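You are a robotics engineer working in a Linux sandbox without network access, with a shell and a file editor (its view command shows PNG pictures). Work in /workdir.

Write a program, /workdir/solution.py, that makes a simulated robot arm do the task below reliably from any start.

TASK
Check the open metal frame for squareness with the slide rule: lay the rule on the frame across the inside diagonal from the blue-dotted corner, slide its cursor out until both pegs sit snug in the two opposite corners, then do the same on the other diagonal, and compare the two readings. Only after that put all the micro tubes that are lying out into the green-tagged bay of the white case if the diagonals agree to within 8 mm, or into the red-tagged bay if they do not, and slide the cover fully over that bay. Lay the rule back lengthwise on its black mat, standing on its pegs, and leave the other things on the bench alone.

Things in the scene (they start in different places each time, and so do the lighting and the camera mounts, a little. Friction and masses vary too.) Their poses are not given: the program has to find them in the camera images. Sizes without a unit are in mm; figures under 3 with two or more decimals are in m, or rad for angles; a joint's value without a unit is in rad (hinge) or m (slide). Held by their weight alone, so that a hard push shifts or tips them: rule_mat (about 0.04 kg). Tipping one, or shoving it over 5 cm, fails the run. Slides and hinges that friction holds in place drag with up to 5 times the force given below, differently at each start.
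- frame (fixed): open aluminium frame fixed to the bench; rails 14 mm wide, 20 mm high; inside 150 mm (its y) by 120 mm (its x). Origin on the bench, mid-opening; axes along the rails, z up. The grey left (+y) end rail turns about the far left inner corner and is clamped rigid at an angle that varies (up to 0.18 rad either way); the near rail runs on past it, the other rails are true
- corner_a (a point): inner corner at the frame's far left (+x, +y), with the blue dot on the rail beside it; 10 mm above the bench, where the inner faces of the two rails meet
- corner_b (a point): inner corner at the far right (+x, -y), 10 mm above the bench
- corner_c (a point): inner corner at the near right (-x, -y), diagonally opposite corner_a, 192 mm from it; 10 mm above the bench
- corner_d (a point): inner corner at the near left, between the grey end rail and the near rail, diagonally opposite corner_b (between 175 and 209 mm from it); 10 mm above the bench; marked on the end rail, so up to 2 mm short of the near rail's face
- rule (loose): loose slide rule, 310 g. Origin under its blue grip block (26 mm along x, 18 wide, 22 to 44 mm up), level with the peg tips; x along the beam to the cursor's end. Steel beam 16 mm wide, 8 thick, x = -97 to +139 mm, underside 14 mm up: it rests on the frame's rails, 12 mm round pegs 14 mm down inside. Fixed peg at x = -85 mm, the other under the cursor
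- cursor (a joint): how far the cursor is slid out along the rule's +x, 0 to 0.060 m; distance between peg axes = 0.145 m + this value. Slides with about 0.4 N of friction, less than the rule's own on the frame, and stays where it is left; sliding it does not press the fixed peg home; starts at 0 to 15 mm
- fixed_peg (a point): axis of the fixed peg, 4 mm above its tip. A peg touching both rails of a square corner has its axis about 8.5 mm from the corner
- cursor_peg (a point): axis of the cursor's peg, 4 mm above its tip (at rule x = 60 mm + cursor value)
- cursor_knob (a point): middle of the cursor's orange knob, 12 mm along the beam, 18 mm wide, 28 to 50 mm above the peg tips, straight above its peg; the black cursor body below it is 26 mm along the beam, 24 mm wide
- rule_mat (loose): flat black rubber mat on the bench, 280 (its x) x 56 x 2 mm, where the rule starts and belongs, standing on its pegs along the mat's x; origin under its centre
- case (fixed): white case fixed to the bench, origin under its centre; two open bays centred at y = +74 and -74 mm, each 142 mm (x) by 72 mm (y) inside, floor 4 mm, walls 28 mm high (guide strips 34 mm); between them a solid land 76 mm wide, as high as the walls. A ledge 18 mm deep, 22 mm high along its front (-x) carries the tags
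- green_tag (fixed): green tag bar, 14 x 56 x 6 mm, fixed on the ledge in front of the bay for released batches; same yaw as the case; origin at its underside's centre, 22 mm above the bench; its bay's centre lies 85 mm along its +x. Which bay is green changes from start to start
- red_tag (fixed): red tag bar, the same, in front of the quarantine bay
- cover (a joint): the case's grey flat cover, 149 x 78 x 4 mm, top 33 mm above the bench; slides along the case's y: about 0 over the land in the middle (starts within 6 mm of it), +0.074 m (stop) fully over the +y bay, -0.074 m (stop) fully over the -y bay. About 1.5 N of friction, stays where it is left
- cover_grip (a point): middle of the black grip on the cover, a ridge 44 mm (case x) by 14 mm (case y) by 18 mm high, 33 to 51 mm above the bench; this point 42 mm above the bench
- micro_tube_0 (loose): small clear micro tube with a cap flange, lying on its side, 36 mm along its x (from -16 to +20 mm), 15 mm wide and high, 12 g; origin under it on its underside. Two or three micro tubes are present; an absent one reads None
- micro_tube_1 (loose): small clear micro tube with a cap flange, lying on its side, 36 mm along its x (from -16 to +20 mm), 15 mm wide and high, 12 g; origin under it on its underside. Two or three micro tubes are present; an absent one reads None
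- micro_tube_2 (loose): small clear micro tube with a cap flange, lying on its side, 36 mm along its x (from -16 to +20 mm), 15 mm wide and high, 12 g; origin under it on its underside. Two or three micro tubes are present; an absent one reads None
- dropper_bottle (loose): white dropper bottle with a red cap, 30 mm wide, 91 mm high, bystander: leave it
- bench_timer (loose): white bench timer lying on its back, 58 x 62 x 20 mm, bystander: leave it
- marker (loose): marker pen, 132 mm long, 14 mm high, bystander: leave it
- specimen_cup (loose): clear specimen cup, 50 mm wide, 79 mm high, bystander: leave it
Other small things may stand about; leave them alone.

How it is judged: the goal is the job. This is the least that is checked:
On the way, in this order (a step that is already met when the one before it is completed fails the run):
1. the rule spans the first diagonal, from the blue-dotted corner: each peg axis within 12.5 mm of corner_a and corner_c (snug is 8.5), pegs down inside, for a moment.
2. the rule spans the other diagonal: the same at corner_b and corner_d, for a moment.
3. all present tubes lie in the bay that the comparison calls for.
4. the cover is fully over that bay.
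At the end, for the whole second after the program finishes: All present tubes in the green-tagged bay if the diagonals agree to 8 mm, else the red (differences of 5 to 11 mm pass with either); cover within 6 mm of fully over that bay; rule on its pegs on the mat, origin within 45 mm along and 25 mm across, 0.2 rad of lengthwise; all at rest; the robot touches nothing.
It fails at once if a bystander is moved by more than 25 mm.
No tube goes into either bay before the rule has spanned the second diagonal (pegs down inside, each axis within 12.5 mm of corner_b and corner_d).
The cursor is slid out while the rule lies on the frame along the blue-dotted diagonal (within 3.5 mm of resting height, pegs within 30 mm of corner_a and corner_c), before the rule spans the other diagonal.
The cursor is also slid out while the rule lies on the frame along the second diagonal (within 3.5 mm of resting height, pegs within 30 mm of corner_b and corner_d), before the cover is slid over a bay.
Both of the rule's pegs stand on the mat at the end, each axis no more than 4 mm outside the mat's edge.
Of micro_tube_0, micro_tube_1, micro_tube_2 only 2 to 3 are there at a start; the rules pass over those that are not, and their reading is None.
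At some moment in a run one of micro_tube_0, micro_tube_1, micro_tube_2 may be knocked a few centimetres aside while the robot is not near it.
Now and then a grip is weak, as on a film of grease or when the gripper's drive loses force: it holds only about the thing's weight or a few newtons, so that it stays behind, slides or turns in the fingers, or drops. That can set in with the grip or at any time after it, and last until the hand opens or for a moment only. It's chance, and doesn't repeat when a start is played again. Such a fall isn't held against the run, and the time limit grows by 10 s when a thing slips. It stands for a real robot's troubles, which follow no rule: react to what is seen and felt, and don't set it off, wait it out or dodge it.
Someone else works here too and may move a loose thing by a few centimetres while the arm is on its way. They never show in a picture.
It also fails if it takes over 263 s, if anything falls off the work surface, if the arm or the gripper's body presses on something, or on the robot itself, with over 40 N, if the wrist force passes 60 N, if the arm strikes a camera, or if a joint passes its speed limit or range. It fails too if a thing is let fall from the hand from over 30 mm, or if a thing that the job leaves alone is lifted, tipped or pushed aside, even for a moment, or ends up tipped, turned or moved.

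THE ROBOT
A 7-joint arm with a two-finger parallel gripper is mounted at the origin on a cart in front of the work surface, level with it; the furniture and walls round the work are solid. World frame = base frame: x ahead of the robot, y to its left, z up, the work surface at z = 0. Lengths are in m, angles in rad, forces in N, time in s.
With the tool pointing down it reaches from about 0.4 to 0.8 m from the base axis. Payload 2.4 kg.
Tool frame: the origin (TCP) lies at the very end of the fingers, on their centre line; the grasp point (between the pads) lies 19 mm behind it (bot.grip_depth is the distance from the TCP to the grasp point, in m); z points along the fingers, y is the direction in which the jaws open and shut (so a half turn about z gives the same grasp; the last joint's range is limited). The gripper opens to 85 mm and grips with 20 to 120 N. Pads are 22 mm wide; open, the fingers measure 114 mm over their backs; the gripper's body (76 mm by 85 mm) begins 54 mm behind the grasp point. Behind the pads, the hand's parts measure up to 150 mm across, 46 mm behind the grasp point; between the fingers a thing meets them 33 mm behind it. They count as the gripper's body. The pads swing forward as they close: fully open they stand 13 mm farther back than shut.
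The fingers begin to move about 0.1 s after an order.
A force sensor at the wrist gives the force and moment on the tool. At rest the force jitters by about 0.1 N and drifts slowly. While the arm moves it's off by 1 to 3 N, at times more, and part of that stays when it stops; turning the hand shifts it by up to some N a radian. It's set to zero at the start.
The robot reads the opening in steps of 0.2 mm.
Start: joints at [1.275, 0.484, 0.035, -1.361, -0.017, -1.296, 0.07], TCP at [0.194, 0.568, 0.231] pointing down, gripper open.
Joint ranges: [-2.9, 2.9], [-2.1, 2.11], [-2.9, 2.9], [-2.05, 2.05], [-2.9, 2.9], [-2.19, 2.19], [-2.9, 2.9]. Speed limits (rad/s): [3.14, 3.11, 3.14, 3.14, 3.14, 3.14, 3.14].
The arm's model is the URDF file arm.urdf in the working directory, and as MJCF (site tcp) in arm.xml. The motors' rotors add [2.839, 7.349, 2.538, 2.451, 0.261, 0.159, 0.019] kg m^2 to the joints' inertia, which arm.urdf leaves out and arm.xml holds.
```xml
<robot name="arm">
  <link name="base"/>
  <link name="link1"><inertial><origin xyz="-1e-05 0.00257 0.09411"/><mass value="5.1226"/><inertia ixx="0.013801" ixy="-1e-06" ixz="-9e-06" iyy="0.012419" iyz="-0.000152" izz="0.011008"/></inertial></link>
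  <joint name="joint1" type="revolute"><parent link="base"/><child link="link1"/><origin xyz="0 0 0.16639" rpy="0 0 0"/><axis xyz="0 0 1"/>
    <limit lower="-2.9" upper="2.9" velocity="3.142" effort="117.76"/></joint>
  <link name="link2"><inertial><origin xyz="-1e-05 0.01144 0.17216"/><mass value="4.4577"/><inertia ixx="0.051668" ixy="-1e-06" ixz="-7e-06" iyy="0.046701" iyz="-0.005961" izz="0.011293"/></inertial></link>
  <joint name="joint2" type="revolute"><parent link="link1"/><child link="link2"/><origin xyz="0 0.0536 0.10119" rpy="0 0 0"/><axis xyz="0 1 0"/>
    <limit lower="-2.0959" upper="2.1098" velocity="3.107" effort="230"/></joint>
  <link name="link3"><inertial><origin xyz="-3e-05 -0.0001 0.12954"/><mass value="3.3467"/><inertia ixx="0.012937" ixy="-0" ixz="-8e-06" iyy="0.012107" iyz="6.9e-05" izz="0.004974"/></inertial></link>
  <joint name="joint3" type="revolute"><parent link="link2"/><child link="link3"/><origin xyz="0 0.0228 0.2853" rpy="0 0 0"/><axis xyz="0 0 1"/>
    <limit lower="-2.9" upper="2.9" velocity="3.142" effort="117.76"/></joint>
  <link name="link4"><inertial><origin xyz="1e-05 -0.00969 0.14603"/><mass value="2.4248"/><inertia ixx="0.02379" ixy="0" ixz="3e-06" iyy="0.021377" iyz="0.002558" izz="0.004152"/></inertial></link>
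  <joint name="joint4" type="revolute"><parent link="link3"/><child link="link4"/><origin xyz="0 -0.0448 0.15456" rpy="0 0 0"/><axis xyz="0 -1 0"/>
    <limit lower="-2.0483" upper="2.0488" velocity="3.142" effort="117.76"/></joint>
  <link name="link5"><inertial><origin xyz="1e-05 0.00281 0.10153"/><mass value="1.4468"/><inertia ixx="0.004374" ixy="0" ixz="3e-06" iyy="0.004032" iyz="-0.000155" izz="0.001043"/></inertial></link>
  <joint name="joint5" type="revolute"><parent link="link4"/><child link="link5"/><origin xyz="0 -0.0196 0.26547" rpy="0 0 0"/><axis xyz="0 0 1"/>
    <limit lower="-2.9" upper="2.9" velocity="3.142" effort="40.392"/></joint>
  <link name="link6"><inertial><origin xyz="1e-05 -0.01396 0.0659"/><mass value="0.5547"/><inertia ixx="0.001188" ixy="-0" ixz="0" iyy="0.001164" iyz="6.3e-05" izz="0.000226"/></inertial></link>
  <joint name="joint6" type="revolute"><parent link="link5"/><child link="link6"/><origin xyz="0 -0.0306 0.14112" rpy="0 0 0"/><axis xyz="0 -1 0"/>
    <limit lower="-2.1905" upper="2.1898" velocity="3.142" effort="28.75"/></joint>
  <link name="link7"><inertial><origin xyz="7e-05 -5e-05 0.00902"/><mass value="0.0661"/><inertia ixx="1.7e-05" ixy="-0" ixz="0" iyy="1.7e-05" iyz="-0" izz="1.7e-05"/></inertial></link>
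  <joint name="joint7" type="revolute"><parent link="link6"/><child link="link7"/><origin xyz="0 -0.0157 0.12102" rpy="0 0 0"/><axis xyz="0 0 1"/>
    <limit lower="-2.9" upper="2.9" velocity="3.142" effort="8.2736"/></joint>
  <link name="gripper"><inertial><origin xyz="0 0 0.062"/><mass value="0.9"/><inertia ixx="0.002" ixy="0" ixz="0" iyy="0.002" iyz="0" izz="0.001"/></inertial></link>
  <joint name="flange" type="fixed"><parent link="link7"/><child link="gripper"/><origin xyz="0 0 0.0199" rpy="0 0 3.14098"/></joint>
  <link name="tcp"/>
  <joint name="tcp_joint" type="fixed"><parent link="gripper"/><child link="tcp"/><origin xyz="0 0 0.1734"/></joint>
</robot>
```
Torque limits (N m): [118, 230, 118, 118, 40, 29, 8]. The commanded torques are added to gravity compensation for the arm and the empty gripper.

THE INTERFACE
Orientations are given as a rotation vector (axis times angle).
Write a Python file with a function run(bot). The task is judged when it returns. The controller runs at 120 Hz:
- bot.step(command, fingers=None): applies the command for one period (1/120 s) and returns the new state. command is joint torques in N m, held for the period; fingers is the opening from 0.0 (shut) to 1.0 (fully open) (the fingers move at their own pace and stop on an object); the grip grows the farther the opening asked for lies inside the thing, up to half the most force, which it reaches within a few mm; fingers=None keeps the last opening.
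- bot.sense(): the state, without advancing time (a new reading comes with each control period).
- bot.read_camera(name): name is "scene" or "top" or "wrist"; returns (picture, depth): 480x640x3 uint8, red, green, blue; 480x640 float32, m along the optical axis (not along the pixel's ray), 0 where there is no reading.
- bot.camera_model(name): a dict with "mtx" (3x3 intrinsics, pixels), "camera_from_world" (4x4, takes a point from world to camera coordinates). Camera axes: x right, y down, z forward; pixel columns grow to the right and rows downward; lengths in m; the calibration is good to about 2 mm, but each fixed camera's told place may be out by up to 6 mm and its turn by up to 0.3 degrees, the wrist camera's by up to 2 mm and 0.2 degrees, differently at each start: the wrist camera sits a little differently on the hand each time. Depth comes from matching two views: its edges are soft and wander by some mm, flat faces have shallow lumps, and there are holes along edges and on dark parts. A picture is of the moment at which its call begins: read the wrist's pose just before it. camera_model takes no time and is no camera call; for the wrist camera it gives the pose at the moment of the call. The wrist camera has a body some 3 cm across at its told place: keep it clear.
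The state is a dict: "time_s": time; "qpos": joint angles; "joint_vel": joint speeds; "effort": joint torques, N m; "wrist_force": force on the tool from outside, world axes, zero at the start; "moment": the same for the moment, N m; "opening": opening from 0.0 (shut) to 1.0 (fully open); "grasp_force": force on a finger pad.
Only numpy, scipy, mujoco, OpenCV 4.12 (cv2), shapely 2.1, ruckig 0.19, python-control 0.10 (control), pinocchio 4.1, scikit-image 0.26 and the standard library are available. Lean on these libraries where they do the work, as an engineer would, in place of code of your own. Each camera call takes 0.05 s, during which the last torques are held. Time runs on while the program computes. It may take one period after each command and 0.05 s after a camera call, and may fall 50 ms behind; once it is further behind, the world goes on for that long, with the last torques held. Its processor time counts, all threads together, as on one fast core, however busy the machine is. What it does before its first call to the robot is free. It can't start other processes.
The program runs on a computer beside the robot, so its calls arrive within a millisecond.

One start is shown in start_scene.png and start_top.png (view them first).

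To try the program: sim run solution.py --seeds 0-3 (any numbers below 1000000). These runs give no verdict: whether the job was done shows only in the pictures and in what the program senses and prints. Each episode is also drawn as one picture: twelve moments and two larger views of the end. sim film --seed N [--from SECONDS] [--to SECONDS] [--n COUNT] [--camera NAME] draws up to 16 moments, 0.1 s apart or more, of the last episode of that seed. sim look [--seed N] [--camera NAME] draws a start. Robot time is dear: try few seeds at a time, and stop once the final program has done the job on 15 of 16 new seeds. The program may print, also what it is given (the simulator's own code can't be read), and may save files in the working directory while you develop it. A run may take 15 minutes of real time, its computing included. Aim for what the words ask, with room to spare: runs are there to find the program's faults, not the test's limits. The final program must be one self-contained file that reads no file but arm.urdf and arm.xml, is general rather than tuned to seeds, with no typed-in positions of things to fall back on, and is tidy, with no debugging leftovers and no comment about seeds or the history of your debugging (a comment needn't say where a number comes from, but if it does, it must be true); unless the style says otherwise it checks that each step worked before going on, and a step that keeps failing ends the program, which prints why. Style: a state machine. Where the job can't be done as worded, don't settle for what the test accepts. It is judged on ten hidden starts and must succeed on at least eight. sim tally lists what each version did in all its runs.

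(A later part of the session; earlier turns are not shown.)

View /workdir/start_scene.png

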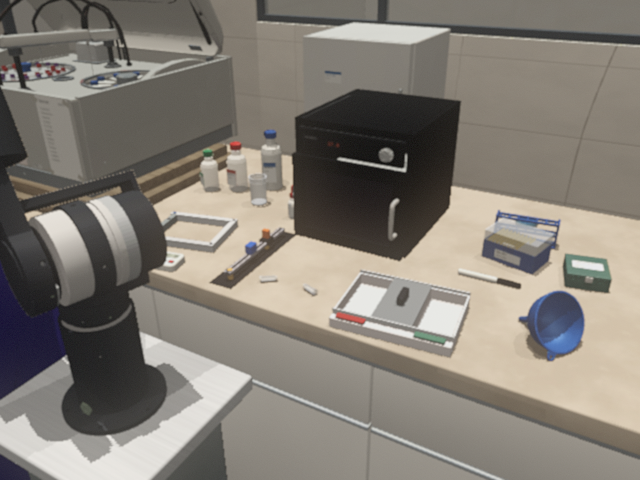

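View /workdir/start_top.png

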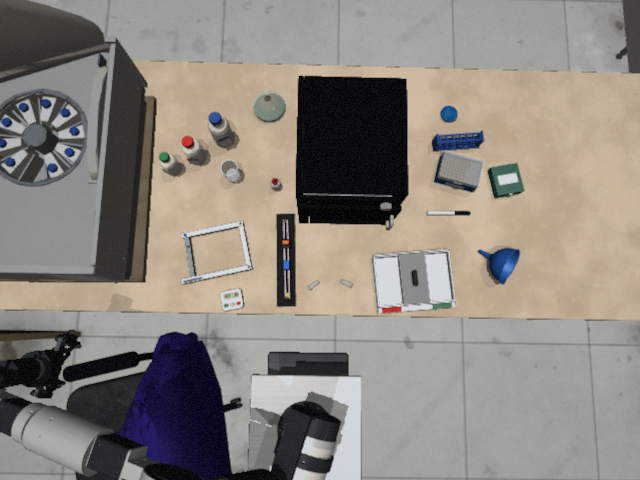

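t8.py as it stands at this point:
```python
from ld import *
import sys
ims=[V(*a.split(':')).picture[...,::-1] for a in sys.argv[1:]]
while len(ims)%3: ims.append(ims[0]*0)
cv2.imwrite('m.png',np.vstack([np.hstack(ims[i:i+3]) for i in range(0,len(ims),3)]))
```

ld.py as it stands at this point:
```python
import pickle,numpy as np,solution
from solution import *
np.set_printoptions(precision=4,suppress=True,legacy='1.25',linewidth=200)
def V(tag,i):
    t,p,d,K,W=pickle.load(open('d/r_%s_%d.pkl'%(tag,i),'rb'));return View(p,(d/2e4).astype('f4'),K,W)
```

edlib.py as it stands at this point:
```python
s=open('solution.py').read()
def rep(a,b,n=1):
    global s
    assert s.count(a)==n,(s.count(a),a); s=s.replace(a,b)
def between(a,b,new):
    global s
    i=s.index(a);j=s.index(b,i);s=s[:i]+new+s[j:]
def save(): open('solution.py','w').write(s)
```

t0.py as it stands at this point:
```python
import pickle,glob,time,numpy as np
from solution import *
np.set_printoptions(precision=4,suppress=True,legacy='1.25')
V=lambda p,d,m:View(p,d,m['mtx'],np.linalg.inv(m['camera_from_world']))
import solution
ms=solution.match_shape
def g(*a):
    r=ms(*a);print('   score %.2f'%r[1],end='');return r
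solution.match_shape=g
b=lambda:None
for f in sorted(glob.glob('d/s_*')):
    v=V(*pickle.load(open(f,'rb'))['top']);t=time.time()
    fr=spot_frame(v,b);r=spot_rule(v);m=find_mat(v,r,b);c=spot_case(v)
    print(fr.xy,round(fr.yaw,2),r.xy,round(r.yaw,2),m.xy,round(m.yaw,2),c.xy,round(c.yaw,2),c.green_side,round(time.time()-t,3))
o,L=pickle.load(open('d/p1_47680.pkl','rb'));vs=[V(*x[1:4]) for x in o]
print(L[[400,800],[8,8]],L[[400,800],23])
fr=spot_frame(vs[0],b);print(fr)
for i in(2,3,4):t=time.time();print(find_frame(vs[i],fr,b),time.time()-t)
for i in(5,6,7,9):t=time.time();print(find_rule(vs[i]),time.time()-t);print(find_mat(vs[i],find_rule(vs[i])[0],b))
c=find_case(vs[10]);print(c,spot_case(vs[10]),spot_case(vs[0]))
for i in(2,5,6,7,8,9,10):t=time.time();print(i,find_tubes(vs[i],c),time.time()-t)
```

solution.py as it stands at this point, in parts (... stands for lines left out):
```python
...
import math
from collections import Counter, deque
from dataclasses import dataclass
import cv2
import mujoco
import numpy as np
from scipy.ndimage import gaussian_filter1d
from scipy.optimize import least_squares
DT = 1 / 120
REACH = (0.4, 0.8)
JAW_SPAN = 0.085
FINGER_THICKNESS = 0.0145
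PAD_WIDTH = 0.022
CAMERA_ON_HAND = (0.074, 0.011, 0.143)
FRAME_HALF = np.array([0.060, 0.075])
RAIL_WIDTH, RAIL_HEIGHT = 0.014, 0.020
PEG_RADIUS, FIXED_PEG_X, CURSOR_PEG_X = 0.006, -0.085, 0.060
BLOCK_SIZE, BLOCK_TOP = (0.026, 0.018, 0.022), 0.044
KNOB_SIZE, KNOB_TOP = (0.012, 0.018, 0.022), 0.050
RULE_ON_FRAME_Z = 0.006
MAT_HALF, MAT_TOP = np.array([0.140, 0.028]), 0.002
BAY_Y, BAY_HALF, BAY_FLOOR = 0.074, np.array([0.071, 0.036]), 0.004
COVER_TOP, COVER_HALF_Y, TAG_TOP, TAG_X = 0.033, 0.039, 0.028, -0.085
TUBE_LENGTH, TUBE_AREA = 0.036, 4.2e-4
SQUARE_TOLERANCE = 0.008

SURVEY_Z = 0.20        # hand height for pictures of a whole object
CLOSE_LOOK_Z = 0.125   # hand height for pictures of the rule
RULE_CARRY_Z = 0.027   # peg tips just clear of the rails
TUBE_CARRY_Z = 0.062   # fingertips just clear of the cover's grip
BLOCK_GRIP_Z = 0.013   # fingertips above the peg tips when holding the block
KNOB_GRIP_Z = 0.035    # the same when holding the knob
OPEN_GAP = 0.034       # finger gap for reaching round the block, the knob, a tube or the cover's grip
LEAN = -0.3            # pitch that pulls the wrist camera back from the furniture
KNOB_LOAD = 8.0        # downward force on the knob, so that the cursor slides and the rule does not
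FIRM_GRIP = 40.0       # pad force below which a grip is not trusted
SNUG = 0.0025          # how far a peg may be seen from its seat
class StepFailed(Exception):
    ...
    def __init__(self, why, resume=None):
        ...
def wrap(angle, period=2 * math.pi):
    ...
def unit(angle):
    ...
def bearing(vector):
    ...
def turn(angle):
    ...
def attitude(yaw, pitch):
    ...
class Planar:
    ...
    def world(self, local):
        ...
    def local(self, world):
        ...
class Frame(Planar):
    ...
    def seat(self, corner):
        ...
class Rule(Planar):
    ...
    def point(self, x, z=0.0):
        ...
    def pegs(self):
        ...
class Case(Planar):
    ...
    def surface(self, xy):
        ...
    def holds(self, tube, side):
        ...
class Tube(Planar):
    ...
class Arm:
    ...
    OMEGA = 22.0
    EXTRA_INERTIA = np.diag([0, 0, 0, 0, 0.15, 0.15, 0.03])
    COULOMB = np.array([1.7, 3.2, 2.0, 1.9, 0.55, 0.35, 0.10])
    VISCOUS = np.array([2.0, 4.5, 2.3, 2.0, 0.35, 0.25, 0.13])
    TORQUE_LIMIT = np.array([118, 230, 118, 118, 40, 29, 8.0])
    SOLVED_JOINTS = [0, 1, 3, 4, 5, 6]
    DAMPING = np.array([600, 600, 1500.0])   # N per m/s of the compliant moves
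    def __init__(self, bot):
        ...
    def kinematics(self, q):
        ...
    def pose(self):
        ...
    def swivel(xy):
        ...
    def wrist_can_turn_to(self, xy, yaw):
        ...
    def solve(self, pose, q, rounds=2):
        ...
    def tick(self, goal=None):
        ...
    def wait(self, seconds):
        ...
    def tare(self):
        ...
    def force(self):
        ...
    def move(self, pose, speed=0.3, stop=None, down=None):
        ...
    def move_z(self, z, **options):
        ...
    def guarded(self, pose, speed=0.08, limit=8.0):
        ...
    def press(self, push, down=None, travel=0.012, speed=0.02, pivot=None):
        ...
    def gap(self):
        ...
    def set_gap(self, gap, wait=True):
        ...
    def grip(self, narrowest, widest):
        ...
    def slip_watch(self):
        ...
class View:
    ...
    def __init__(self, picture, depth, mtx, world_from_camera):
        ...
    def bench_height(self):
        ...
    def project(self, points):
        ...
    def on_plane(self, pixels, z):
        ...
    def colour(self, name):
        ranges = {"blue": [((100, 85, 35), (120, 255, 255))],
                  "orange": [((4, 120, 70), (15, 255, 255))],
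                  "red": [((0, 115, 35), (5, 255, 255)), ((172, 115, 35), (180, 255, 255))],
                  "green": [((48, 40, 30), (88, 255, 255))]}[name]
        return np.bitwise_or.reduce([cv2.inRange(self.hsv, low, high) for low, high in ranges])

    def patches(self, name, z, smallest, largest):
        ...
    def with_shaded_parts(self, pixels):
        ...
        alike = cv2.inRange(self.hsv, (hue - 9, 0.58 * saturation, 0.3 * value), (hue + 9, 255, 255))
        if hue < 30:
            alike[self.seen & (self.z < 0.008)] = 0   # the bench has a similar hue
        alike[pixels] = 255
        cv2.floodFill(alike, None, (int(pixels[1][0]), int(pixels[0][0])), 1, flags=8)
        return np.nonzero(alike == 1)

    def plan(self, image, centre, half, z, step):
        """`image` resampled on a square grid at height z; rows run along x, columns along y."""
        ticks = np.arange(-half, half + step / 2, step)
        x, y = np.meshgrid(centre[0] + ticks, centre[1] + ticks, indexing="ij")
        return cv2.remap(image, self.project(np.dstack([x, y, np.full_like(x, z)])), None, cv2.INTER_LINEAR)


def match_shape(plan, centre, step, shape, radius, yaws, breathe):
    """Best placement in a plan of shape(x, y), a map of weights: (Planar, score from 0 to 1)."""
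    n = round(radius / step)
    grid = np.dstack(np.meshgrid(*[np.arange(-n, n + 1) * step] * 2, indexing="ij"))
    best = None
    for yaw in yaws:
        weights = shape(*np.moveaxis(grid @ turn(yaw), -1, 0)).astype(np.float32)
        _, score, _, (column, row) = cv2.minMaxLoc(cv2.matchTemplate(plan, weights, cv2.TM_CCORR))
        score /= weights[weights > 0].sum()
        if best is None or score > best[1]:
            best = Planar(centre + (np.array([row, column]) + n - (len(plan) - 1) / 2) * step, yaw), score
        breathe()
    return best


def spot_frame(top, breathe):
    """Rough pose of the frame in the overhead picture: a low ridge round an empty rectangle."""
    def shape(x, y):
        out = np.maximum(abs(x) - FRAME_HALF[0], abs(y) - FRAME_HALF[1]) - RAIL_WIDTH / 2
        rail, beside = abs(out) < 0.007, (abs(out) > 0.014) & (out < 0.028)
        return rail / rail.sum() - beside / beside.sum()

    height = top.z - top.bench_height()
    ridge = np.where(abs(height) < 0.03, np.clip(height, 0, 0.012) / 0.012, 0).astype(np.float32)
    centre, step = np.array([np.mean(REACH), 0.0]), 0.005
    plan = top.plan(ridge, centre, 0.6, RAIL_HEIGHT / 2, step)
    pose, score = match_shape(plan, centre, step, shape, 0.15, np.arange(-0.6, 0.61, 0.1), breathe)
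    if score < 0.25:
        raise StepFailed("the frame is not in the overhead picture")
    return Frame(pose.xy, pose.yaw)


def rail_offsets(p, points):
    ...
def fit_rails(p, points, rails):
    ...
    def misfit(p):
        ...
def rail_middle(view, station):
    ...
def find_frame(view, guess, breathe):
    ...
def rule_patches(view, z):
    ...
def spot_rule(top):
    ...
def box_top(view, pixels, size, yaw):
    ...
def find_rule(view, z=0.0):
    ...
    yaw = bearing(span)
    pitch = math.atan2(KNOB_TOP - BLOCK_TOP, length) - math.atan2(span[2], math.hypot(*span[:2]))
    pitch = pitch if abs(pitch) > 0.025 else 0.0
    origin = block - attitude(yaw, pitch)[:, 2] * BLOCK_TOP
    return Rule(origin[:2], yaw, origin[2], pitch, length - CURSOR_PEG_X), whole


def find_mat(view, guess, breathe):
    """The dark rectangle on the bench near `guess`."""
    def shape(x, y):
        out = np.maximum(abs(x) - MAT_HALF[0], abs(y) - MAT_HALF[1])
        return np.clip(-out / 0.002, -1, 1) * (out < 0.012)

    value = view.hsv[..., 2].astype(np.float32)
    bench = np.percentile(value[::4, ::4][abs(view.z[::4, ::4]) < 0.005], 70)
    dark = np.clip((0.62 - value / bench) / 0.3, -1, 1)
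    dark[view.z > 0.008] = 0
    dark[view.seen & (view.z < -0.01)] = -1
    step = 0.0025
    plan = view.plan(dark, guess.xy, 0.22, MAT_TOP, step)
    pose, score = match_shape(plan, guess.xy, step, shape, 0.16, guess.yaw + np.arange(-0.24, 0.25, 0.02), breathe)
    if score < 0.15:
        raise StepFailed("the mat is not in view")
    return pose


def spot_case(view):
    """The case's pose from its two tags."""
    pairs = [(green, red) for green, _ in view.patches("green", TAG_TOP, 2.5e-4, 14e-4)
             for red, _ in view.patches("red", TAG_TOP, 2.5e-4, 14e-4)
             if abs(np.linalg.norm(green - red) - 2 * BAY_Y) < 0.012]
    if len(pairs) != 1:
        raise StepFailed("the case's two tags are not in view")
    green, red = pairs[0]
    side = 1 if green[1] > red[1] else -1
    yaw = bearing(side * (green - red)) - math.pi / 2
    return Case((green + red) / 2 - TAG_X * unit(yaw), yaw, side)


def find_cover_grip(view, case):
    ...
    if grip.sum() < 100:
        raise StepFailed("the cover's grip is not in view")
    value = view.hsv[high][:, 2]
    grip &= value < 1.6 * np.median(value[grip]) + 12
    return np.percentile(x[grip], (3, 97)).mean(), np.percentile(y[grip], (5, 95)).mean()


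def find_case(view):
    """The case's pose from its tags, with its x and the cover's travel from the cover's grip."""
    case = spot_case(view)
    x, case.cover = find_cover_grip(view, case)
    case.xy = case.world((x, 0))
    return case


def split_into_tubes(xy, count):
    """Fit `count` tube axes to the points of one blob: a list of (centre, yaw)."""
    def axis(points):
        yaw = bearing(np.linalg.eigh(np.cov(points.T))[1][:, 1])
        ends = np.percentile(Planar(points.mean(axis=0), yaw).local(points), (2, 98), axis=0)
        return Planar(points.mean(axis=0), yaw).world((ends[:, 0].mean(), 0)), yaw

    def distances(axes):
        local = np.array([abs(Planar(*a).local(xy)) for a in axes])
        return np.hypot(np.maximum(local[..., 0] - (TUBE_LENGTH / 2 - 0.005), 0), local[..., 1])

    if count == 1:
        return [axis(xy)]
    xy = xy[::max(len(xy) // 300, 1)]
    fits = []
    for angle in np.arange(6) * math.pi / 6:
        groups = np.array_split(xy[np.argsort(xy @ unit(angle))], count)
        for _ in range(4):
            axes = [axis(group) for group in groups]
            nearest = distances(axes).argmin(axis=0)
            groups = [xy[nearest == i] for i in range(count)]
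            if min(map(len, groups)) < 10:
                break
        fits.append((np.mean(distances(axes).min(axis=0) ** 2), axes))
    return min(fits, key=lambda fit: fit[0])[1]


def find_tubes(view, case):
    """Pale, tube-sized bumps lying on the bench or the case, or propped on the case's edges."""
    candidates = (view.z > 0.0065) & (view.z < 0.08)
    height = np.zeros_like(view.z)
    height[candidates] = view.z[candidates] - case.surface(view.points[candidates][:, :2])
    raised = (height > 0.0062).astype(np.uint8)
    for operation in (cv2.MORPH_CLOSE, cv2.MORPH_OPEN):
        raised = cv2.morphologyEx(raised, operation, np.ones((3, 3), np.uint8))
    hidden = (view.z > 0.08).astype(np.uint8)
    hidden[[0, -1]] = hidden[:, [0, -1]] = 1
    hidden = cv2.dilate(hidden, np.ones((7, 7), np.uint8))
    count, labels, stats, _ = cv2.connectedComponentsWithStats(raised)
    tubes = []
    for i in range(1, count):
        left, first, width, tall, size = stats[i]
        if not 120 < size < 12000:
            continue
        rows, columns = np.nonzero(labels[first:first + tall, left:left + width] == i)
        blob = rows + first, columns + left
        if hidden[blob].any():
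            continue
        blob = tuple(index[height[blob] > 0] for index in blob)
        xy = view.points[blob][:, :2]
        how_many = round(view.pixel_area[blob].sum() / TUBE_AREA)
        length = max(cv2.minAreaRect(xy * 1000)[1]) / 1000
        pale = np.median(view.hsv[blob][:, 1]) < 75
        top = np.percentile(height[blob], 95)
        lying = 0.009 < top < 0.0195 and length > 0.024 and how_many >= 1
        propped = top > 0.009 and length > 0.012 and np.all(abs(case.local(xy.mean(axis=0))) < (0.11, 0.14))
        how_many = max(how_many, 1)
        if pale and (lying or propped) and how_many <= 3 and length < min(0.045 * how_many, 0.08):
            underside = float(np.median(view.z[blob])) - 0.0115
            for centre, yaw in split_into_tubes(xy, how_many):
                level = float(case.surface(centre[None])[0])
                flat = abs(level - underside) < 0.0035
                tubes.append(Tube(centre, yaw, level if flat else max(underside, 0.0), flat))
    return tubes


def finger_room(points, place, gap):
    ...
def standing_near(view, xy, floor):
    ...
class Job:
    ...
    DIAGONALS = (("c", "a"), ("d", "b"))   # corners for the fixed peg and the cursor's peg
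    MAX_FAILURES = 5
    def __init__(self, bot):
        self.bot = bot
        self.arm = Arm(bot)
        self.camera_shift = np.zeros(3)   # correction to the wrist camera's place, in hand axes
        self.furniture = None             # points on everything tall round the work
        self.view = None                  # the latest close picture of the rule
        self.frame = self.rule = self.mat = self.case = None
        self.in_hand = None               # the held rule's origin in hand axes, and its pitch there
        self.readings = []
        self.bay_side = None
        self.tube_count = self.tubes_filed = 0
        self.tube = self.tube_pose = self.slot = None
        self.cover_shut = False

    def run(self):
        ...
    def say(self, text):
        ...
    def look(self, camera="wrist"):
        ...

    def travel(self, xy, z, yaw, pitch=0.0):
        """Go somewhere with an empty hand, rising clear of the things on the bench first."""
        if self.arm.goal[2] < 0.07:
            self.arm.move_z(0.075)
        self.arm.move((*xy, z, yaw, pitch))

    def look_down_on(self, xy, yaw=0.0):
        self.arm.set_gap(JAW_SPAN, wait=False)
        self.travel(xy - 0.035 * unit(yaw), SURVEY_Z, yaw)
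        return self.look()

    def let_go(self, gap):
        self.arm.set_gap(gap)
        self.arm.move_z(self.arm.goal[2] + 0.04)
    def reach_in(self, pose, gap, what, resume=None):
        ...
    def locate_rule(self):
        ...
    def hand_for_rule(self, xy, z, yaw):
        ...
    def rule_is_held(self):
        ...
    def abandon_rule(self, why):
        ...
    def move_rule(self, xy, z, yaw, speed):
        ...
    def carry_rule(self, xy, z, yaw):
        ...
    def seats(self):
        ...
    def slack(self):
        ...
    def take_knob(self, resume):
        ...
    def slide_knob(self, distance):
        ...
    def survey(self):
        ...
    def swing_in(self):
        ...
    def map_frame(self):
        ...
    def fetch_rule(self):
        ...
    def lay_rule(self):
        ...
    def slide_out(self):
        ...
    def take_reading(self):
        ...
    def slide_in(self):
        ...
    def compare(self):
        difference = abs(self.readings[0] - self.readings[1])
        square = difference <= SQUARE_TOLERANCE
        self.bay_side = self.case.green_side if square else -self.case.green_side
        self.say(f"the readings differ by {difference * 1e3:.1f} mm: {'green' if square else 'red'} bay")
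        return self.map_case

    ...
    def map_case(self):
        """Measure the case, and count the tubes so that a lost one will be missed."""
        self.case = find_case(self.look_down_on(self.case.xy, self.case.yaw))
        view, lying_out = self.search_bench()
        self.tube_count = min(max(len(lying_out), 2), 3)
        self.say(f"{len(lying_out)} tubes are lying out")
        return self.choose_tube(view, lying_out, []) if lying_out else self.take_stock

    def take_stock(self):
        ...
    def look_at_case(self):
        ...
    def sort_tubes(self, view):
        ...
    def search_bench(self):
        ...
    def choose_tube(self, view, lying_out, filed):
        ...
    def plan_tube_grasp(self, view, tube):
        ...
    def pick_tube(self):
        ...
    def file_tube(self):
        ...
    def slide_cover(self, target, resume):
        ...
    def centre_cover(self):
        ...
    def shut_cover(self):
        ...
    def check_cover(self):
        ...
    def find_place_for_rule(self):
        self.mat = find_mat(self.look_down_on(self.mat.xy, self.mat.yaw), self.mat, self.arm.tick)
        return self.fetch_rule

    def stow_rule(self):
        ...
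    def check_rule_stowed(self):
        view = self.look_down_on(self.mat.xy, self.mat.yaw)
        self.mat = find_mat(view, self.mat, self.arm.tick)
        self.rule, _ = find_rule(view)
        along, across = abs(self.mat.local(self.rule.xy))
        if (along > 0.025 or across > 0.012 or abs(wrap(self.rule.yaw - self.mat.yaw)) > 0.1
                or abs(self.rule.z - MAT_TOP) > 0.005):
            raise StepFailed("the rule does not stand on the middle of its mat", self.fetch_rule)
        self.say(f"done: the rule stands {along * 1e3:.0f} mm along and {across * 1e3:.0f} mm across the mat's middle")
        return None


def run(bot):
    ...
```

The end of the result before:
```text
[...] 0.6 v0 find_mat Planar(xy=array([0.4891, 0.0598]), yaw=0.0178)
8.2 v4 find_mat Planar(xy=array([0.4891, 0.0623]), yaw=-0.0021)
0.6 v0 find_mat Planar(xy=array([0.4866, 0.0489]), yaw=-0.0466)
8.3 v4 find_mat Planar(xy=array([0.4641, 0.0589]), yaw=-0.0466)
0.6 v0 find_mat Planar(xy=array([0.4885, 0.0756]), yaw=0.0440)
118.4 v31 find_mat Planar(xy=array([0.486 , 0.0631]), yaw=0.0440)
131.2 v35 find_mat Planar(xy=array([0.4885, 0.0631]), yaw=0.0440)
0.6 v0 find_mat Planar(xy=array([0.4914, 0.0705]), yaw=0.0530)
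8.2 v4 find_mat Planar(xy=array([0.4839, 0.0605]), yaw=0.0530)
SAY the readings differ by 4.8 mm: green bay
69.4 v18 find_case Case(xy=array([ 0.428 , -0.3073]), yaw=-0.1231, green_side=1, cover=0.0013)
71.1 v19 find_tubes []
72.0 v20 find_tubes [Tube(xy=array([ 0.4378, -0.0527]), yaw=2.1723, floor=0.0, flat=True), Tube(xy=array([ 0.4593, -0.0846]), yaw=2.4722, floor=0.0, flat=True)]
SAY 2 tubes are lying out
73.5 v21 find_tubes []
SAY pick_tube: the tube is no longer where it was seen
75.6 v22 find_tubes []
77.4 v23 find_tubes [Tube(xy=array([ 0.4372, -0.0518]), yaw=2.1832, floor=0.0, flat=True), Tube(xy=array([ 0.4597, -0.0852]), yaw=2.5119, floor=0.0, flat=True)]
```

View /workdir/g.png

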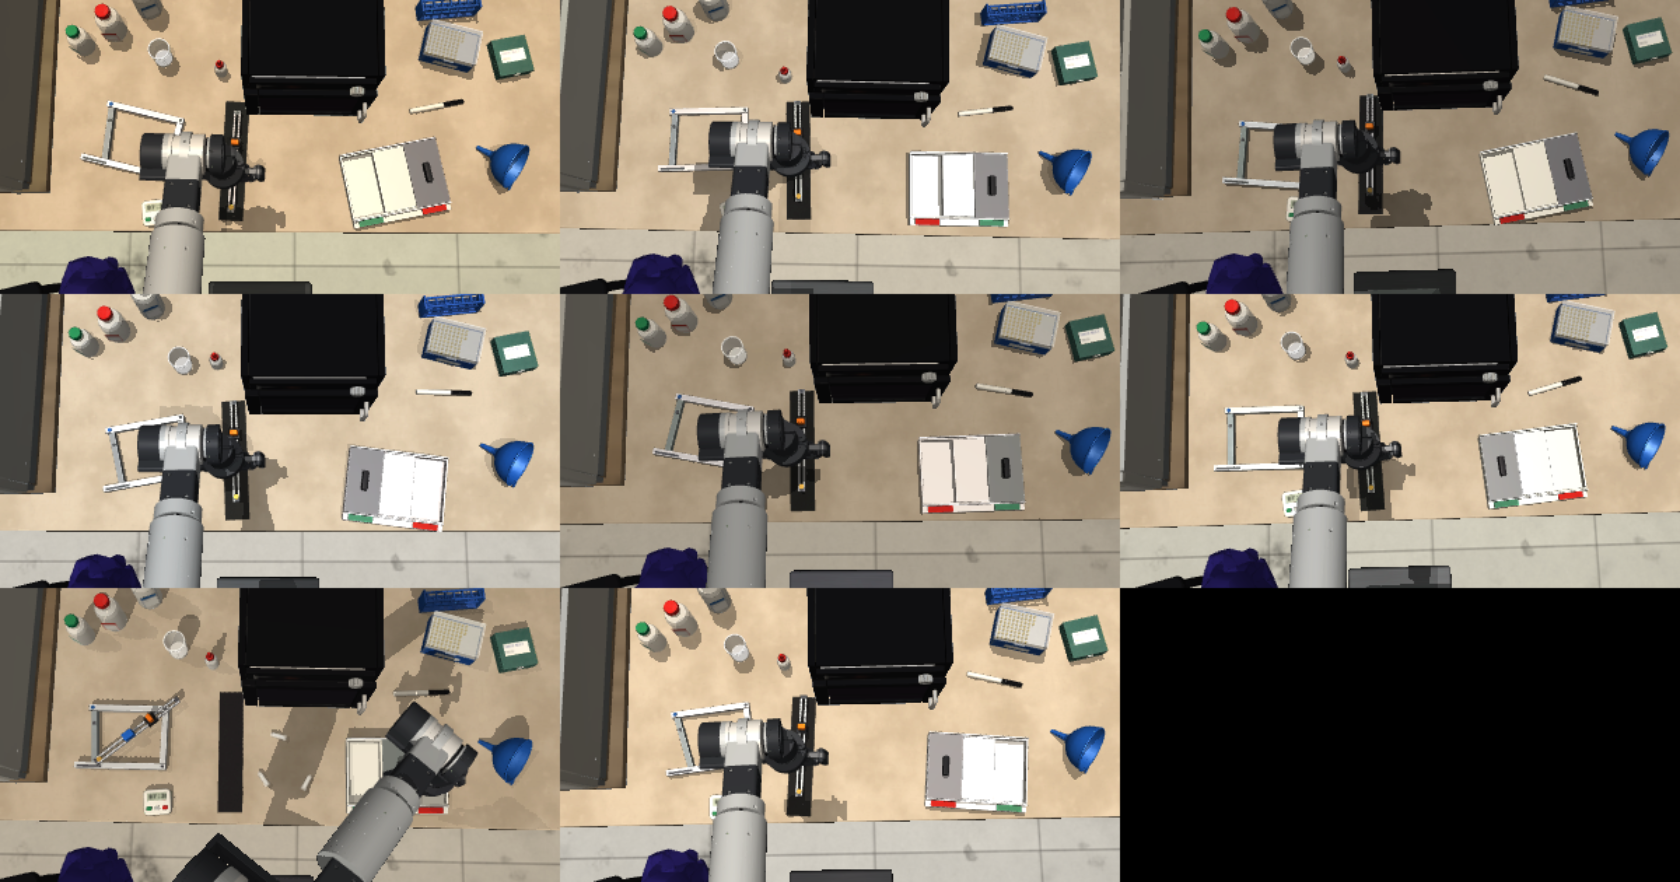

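```bash
cd /workdir; python t8.py 248604:5 487467:4 649710:4 631131:19 631131:20 631131:21; python - <<'E'
from ld import *
v=V('248604',5)
for c in('red','green'): print(c,[(p[0],len(p[1][0])) for p in v.patches(c,.028,1e-5,1)])
print(v.hsv[268:286:2,240],v.hsv[268:286:2,420])
E
```

View /workdir/m.png

```text
red [(array([ 0.3601, -0.391 ]), 806)]
green [(array([ 0.3571, -0.2394]), 349)]
[[ 62  36 106]
 [ 64  41 107]
 [ 65  41 105]
 [ 67  45 103]
 [ 60  36 106]
 [ 20  40 135]
 [ 19  42 144]
 [ 19  42 144]
 [ 18  44 144]] [[  1 151 137]
 [  2 156 139]
 [  2 153 140]
 [  3 150 141]
 [  8  86 142]
 [ 17  50 144]
 [ 17  46 144]
 [ 17  46 144]
 [ 18  47 142]]
Traceback (most recent call last):
  File "/workdir/t8.py", line 3, in <module>
    ims=[V(*a.split(':')).picture[...,::-1] for a in sys.argv[1:]]
         ~^^^^^^^^^^^^^^^
  File "/workdir/ld.py", line 5, in V
    t,p,d,K,W=pickle.load(open('d/r_%s_%d.pkl'%(tag,i),'rb'));return View(p,(d/2e4).astype('f4'),K,W)
                               ~~~~~~~~~~~~~~~^~~~~~~~
TypeError: %d format: a real number is required, not str
```

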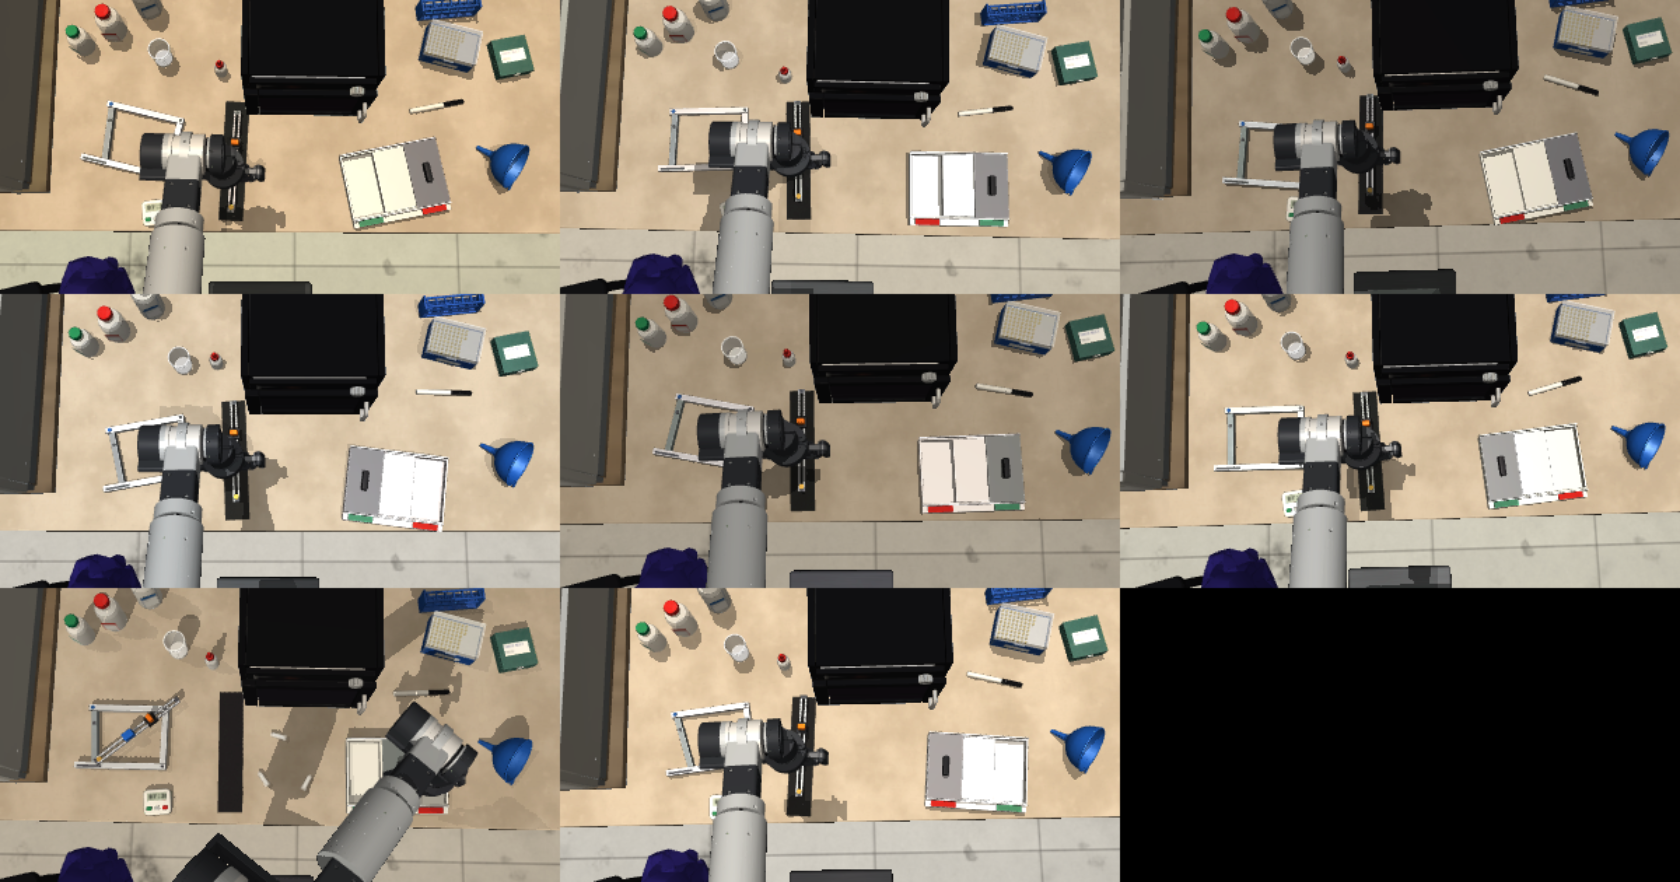

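```bash
cd /workdir; sed -i "s/_%d.pkl/_%s.pkl/" ld.py; python t8.py 248604:5 487467:4 649710:4 631131:19 631131:20 631131:21; python - <<'E'
from ld import *
c=find_case(V('631131',18))
for i in (19,20,21,23):
    v=V('631131',i);H=v.z-c.surface(v.points[...,:2]);m=((H>.0062)&(v.z<.08)).astype('u1');m=cv2.morphologyEx(cv2.morphologyEx(m,cv2.MORPH_CLOSE,np.ones((3,3))),cv2.MORPH_OPEN,np.ones((3,3)))
    n,l,s,_=cv2.connectedComponentsWithStats(m)
    for k in range(1,n):
        b=(l==k)&v.seen
        if s[k,4]>120: print(i,s[k],v.pixel_area[b].sum()*1e6,np.median(v.hsv[b],0),np.percentile(H[b],95),cv2.minAreaRect(v.points[b][:,:2]*1000)[1])
E
```

View /workdir/m.png

```text
19 [   0   31   52  160 3980] 2244.9904063575773 [ 75.   4. 181.] 0.020664591714739798 (40.73618698120117, 119.38773345947266)
19 [ 295  142   86   71 1576] 981.8460817931991 [ 30.   8. 169.] 0.01417916528880596 (20.8491153717041, 81.13502502441406)
19 [   0  234   62   75 3918] 2710.9255816325967 [ 47.   7. 189.] 0.01872828509658575 (50.28358840942383, 64.68891143798828)
20 [   0    0  125  156 5968] 3197.8056088133926 [ 80.   4. 208.] 0.020725716184824706 (94.72881317138672, 103.91954040527344)
20 [ 374   94   89   72 1594] 929.124406024999 [ 30.   7. 184.] 0.014173250738531346 (21.255096435546875, 78.77944946289062)
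20 [  43  190   84   81 5557] 3617.7494746170373 [ 45.   9. 200.] 0.018686175253242253 (68.92845916748047, 64.53103637695312)
21 [   0    0   91  189 7828] 1418.5337335547138 [20. 45. 30.] 0.04876306839287281 (10.325552940368652, 109.01294708251953)
21 [ 325  115   44  149 3100] 854.017388451835 [ 30.   6. 169.] 0.014237994467839599 (22.054391860961914, 80.44849395751953)
21 [   0  421   50   45 1435] 557.7869579748065 [90.  6. 81.] 0.0209820369258523 (110.3663330078125, 29.173622131347656)
23 [   0   30   52  159 3880] 2194.338166196131 [ 75.   4. 183.] 0.02064993027597666 (42.42349624633789, 118.62806701660156)
23 [ 296  142   84   71 1488] 923.3708984747632 [ 30.   7. 170.] 0.01418888419866562 (20.97393035888672, 80.29808807373047)
23 [   0  234   63   74 3885] 2679.716982336769 [ 48.   7. 190.] 0.018474239483475687 (52.286529541015625, 63.60138702392578)
```

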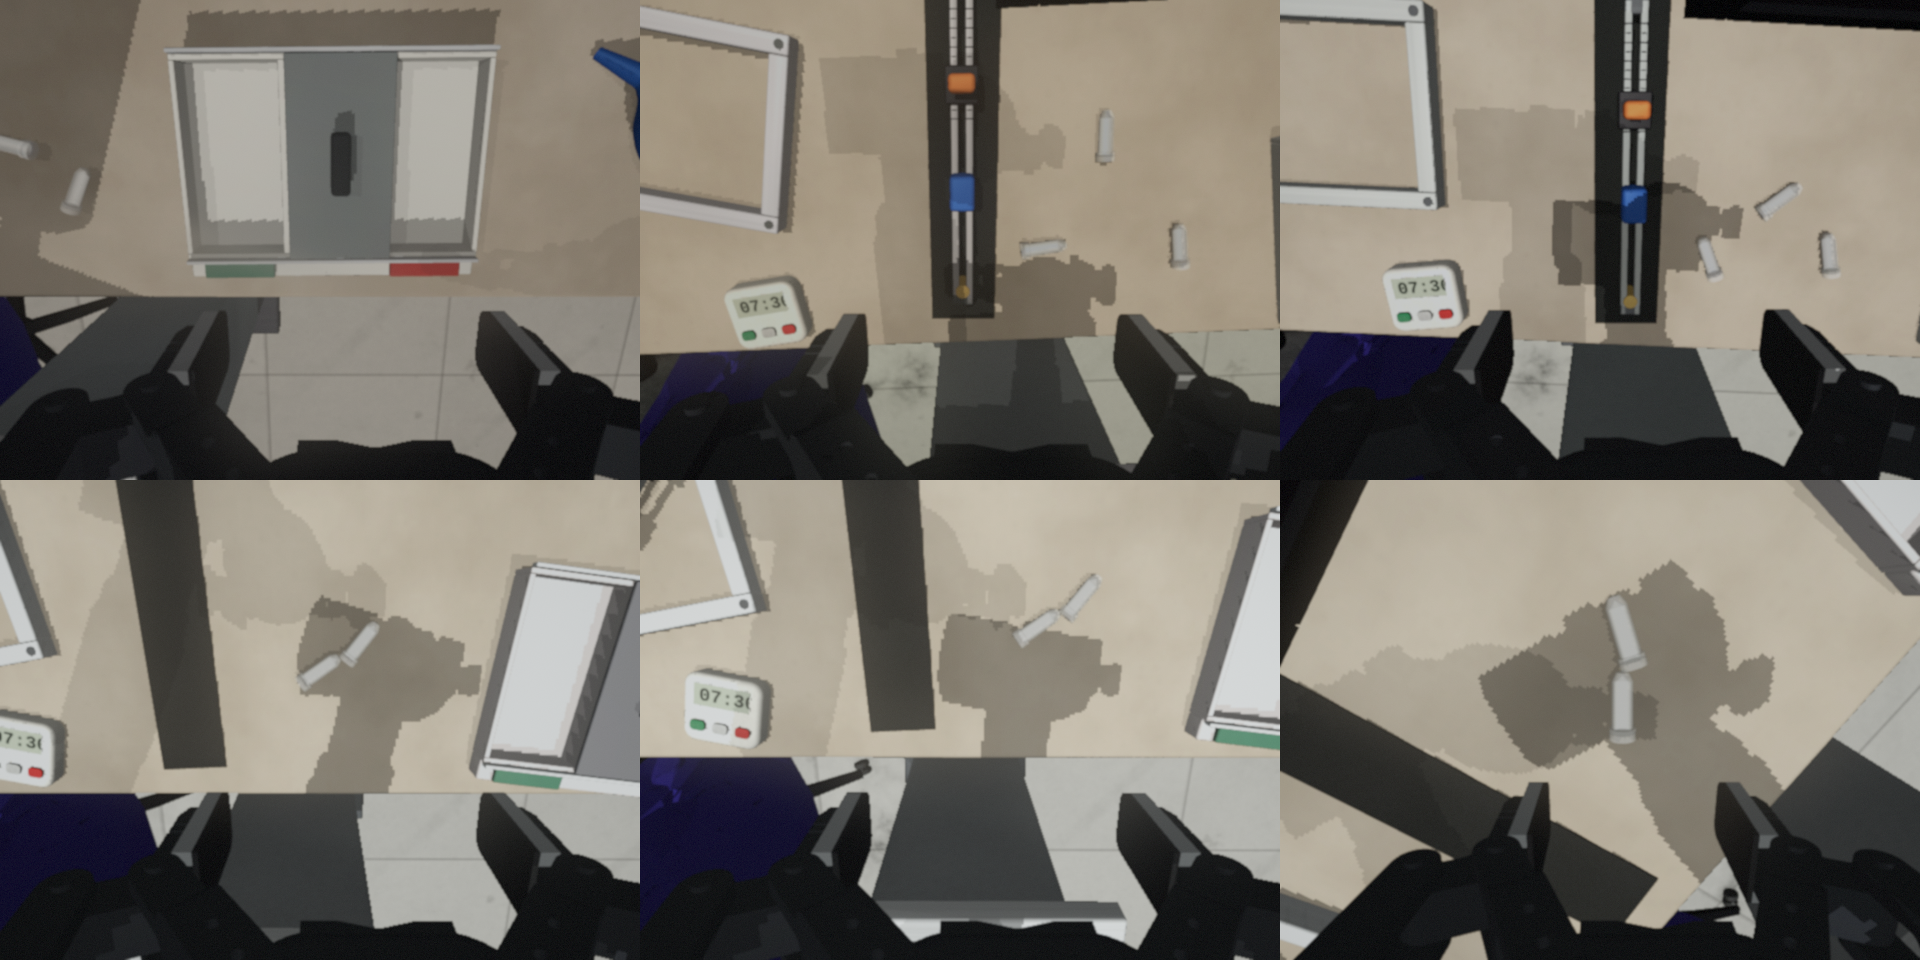

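```bash
cd /workdir; cat > ed.py <<'E'
from edlib import *
between("def find_mat","def spot_case",'''def find_mat(view, guess, breathe):
    """The mat near `guess`: the rectangle along whose border the picture darkens most."""
    def shape(x, y):
        out = np.maximum(abs(x) - MAT_HALF[0], abs(y) - MAT_HALF[1])
        inside, outside = np.clip(1 - abs(out + 0.004) / 0.004, 0, 1), np.clip(1 - abs(out - 0.004) / 0.004, 0, 1)
        return inside / inside.sum() - outside / outside.sum()

    step = 0.0025
    darkness = view.plan(-np.log(view.hsv[..., 2] + np.float32(20)), guess.xy, 0.22, MAT_TOP, step, cv2.BORDER_REPLICATE)
    pose, score = match_shape(darkness, guess.xy, step, shape, 0.16, guess.yaw + np.arange(-12, 13) * 0.02, breathe)
    if score < 0.2:
        raise StepFailed("the mat is not in view")
    return pose


''')
rep("darkness = view.plan(-np.log(view.hsv[..., 2] + np.float32(20)), guess.xy, 0.22, MAT_TOP, step, cv2.BORDER_REPLICATE)",
    "darkness = -np.log(view.hsv[..., 2] + np.float32(20))\n    plan = view.plan(darkness, guess.xy, 0.22, MAT_TOP, step, cv2.BORDER_REPLICATE)")
rep("match_shape(darkness,","match_shape(plan,")
rep("def plan(self, image, centre, half, z, step):","def plan(self, image, centre, half, z, step, border=cv2.BORDER_CONSTANT):")
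rep("        return cv2.remap(image, self.project(np.dstack([x, y, np.full_like(x, z)])), None, cv2.INTER_LINEAR)",
"        pixels = self.project(np.dstack([x, y, np.full_like(x, z)]))\n        return cv2.remap(image, pixels, None, cv2.INTER_LINEAR, borderMode=border)")
rep('''    """The case's pose from its two tags."""''','''    """Rough pose of the case in the overhead picture, from its two tags."""''')
rep("def spot_case(view):","def spot_case(top):")
rep('for green, _ in view.patches("green", TAG_TOP, 2.5e-4, 14e-4)','for green, _ in top.patches("green", TAG_TOP, 2e-4, 16e-4)')
rep('for red, _ in view.patches("red", TAG_TOP, 2.5e-4, 14e-4)','for red, _ in top.patches("red", TAG_TOP, 2e-4, 16e-4)')
rep("< 0.012]\n    if len(pairs) != 1:","< 0.015]\n    if len(pairs) != 1:")
rep("((48, 40, 30), (88, 255, 255))","((48, 28, 30), (88, 255, 255))")
rep("((0, 115, 35), (5, 255, 255)), ((172, 115, 35)","((0, 90, 35), (5, 255, 255)), ((172, 90, 35)")
between("def find_case","def split_into_tubes",'''def find_case(view, guess):
    """The case's pose from the outline of its walls and from the cover's grip; and which tag is green."""
    walls = ((view.z > 0.02) & (view.z < 0.04)).astype(np.uint8)
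    _, labels = cv2.connectedComponents(cv2.morphologyEx(walls, cv2.MORPH_OPEN, np.ones((3, 3), np.uint8)))
    if not labels.any():
        raise StepFailed("the case is not in view")
    points = view.points[labels == np.bincount(labels[labels > 0]).argmax()][:, :2]
    centre, size, degrees = cv2.minAreaRect(points * 1000)
    if abs(max(size) / 1000 - CASE_LENGTH) > 0.012:
        raise StepFailed("the case is not wholly in view")
    case = Case(np.array(centre) / 1000, guess.yaw + wrap(math.radians(degrees) - guess.yaw, math.pi / 2))
    x, case.cover = find_cover_grip(view, case)
    case.xy = case.world((x, 0))

    def redness(side):
        tag = view.plan(view.picture, case.world((TAG_X - 0.002, side * BAY_Y)), 0.003, TAG_TOP, 0.001)
        red, green, _ = tag.mean(axis=(0, 1)) + 1
        return math.log(red / green)

    contrast = redness(-1) - redness(1)
    if abs(contrast) < 0.25:
        raise StepFailed("the two tags cannot be told apart")
    case.green_side = 1 if contrast > 0 else -1
    return case


''')
rep("    return Case((green + red) / 2 - TAG_X * unit(yaw), yaw, side)","    return Case((green + red) / 2 - TAG_X * unit(yaw), yaw)")
rep("BAY_Y, BAY_HALF,","CASE_LENGTH = 0.234\nBAY_Y, BAY_HALF,")
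rep("min(0.045 * how_many, 0.08)","min(0.046 * how_many, 0.092)")
rep("find_case(self.look_down_on(self.case.xy, self.case.yaw))\n","find_case(self.look_down_on(self.case.xy, self.case.yaw), self.case)\n        self.bay_side = self.case.green_side * (1 if self.square else -1)\n")
rep('''        square = difference <= SQUARE_TOLERANCE
        self.bay_side = self.case.green_side if square else -self.case.green_side
''','''        self.square = difference <= SQUARE_TOLERANCE
''')
rep("'green' if square","'green' if self.square")
rep("        self.bay_side = None\n","        self.square = self.bay_side = None\n")
rep('''    def look_down_on(self, xy, yaw=0.0):
        self.arm.set_gap(JAW_SPAN, wait=False)
        self.travel(xy - 0.035 * unit(yaw), SURVEY_Z, yaw)''','''    def look_down_on(self, xy, yaw=0.0, z=SURVEY_Z):
        self.arm.set_gap(JAW_SPAN, wait=False)
        self.travel(xy - (0.075 - 0.2 * z) * unit(yaw), z, yaw)''')
rep("self.look_down_on(self.mat.xy, self.mat.yaw)","self.look_down_on(self.mat.xy, self.mat.yaw, MAT_LOOK_Z)",2)
rep("CLOSE_LOOK_Z = 0.125","MAT_LOOK_Z = 0.29      # hand height from which both ends of the mat show\nCLOSE_LOOK_Z = 0.125")
rep("or abs(self.rule.z - MAT_TOP) > 0.005","or abs(self.rule.z - MAT_TOP) > 0.008")
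save()
E
python ed.py; cat > t10.py <<'E'
from ld import *
import glob,re
ms=solution.match_shape
def g(*a):
    r=ms(*a);print('   score %.2f'%r[1],end=' ');return r
solution.match_shape=g;b=lambda:0
VV=lambda p,d,m:View(p,d,m['mtx'],np.linalg.inv(m['camera_from_world']))
tops=[VV(*pickle.load(open(f,'rb'))['top']) for f in sorted(glob.glob('d/s_*'))]+[V(t,0) for t in('248604','487467','649710','631131')]
for v in tops:
    r=spot_rule(v);m=find_mat(v,r,b);c=spot_case(v);print(m.local(r.xy),round(m.yaw-r.yaw,2),c.xy,round(c.yaw,2),[[len(p[1][0]) for p in v.patches(k,.028,2e-4,16e-4)] for k in('green','red')])
for t,i,j in(('248604',4,5),('487467',4,5),('649710',4,5),('631131',31,18)):
    top=V(t,0);m=find_mat(top,spot_rule(top),b);print(m,find_mat(V(t,i),m,b));print(spot_case(top),find_case(V(t,j),spot_case(top)))
    v=V(t,j);w=((v.z>.02)&(v.z<.04)).astype('u1');_,l=cv2.connectedComponents(cv2.morphologyEx(w,cv2.MORPH_OPEN,np.ones((3,3),'u1')));print(cv2.minAreaRect(v.points[l==np.bincount(l[l>0]).argmax()][:,:2]*1000))
c=find_case(V('631131',18),spot_case(V('631131',0)))
for i in(19,20,21):print(find_tubes(V('631131',i),c))
E
python t10.py; awk 'length>120' solution.py
```

```text
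   score 1.19 [-0.025  -0.0023] 0.0 [ 0.4606 -0.3212] 0.06 [[80, 92], [103, 27, 88]]
   score 1.02 [-0.0223 -0.0036] -0.02 [ 0.4236 -0.3324] -0.01 [[25, 91, 76], [120, 29, 81]]
   score 1.06 [-0.0176  0.0012] 0.0 [ 0.4494 -0.2982] -0.01 [[88, 92], [112, 29, 95]]
   score 0.82 [-0.0201  0.0017] -0.02 [ 0.4538 -0.3263] -0.11 [[79, 82], [109, 27, 86]]
   score 0.81 [-0.0251 -0.0011] 0.02 [ 0.433  -0.3083] -0.11 [[82, 95], [108, 26, 93]]
   score 1.16 [-0.0225  0.0007] -0.04 [ 0.4278 -0.3286] 0.18 [[79, 93], [101, 27, 90]]
   score 1.02 [-0.0149  0.0031] 0.04 [ 0.4531 -0.3081] -0.15 [[76, 95], [104, 28, 92]]
   score 0.82 [-0.0198  0.0039] -0.04 [ 0.4329 -0.3149] -0.07 [[78, 102], [103, 25, 95]]
   score 0.72 [-0.025   0.0052] 0.02 [ 0.4429 -0.3303] -0.14 [[78, 90], [102, 25, 91]]
   score 0.78 [-0.0151 -0.002 ] -0.02 [ 0.4364 -0.2995] -0.02 [[73, 94], [101, 24, 93]]
   score 0.81 [-0.02 -0.  ] 0.0 [ 0.4464 -0.3066] -0.18 [[73, 93], [101, 27, 88]]
   score 1.11 [-0.0175 -0.0024] -0.02 [ 0.4367 -0.3109] 0.19 [[81, 92], [108, 29, 92]]
   score 1.01 [-0.02   -0.0021] -0.02 [ 0.4423 -0.3192] -0.0 [[86, 94], [114, 30, 95]]
   score 0.67 [-0.0201  0.0016] 0.0 [ 0.4419 -0.3203] 0.2 [[70, 92], [93, 89]]
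   score 1.13 [-0.0226 -0.0013] 0.0 [ 0.4483 -0.3067] 0.09 [[79, 92], [104, 28, 89]]
   score 1.07 [-0.0199  0.0034] 0.02 [ 0.4279 -0.2943] -0.12 [[27, 38, 81, 93], [108, 28, 91]]
   score 1.01    score 0.83 Planar(xy=array([0.4866, 0.0598]), yaw=0.017847645923864734) Planar(xy=array([0.5466, 0.0648]), yaw=0.017847645923864734)
Case(xy=array([ 0.4423, -0.3192]), yaw=-0.0023560192097433763, green_side=1, cover=0.0) Case(xy=array([ 0.4462, -0.3165]), yaw=0.006932818451843237, green_side=1, cover=-0.006106440747151042)
((438.83770751953125, -316.55859375), (175.91343688964844, 236.4821319580078), 0.39722123742103577)
   score 0.67    score 0.71 Planar(xy=array([0.4866, 0.0489]), yaw=-0.04668786390169737) Planar(xy=array([0.4891, 0.0589]), yaw=-0.04668786390169737)
Case(xy=array([ 0.4419, -0.3203]), yaw=0.1996549828814853, green_side=1, cover=0.0) Case(xy=array([ 0.4453, -0.3122]), yaw=0.19574809920668135, green_side=1, cover=0.0021874098527754245)
((438.21533203125, -313.6002197265625), (174.13516235351562, 232.8782958984375), 11.215539932250977)
   score 1.13    score 1.07 Planar(xy=array([0.4914, 0.0705]), yaw=0.05303354296320543) Planar(xy=array([0.4889, 0.0605]), yaw=0.05303354296320543)
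Case(xy=array([ 0.4483, -0.3067]), yaw=0.08760214273315903, green_side=1, cover=0.0) Case(xy=array([ 0.4452, -0.3177]), yaw=0.0944771793105662, green_side=1, cover=-0.0006886571729874899)
((437.6616516113281, -318.4658203125), (175.58348083496094, 233.88519287109375), 5.413143634796143)
   score 1.07    score 0.75 Planar(xy=array([0.4885, 0.0756]), yaw=0.044041765002957464) Planar(xy=array([0.4885, 0.0631]), yaw=0.044041765002957464)
Case(xy=array([ 0.4279, -0.2943]), yaw=-0.12359717646681379, green_side=1, cover=0.0) Case(xy=array([ 0.428 , -0.3076]), yaw=-0.11748148990526497, green_side=1, cover=0.0015985023935093812)
((419.83709716796875, -306.6124267578125), (234.46592712402344, 175.35092163085938), 83.26880645751953)
[Tube(xy=array([ 0.4374, -0.052 ]), yaw=2.1774421819583925, floor=0.0, flat=True), Tube(xy=array([ 0.4597, -0.0851]), yaw=2.48575691803341, floor=0.0, flat=True)]
[Tube(xy=array([ 0.4378, -0.0522]), yaw=2.1817333955864253, floor=0.0, flat=True), Tube(xy=array([ 0.4591, -0.0845]), yaw=2.4721169105669794, floor=0.0, flat=True)]
[Tube(xy=array([ 0.4374, -0.052 ]), yaw=2.2130697744785444, floor=0.0, flat=True), Tube(xy=array([ 0.4593, -0.085 ]), yaw=2.515473327498405, floor=0.0, flat=True)]
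```

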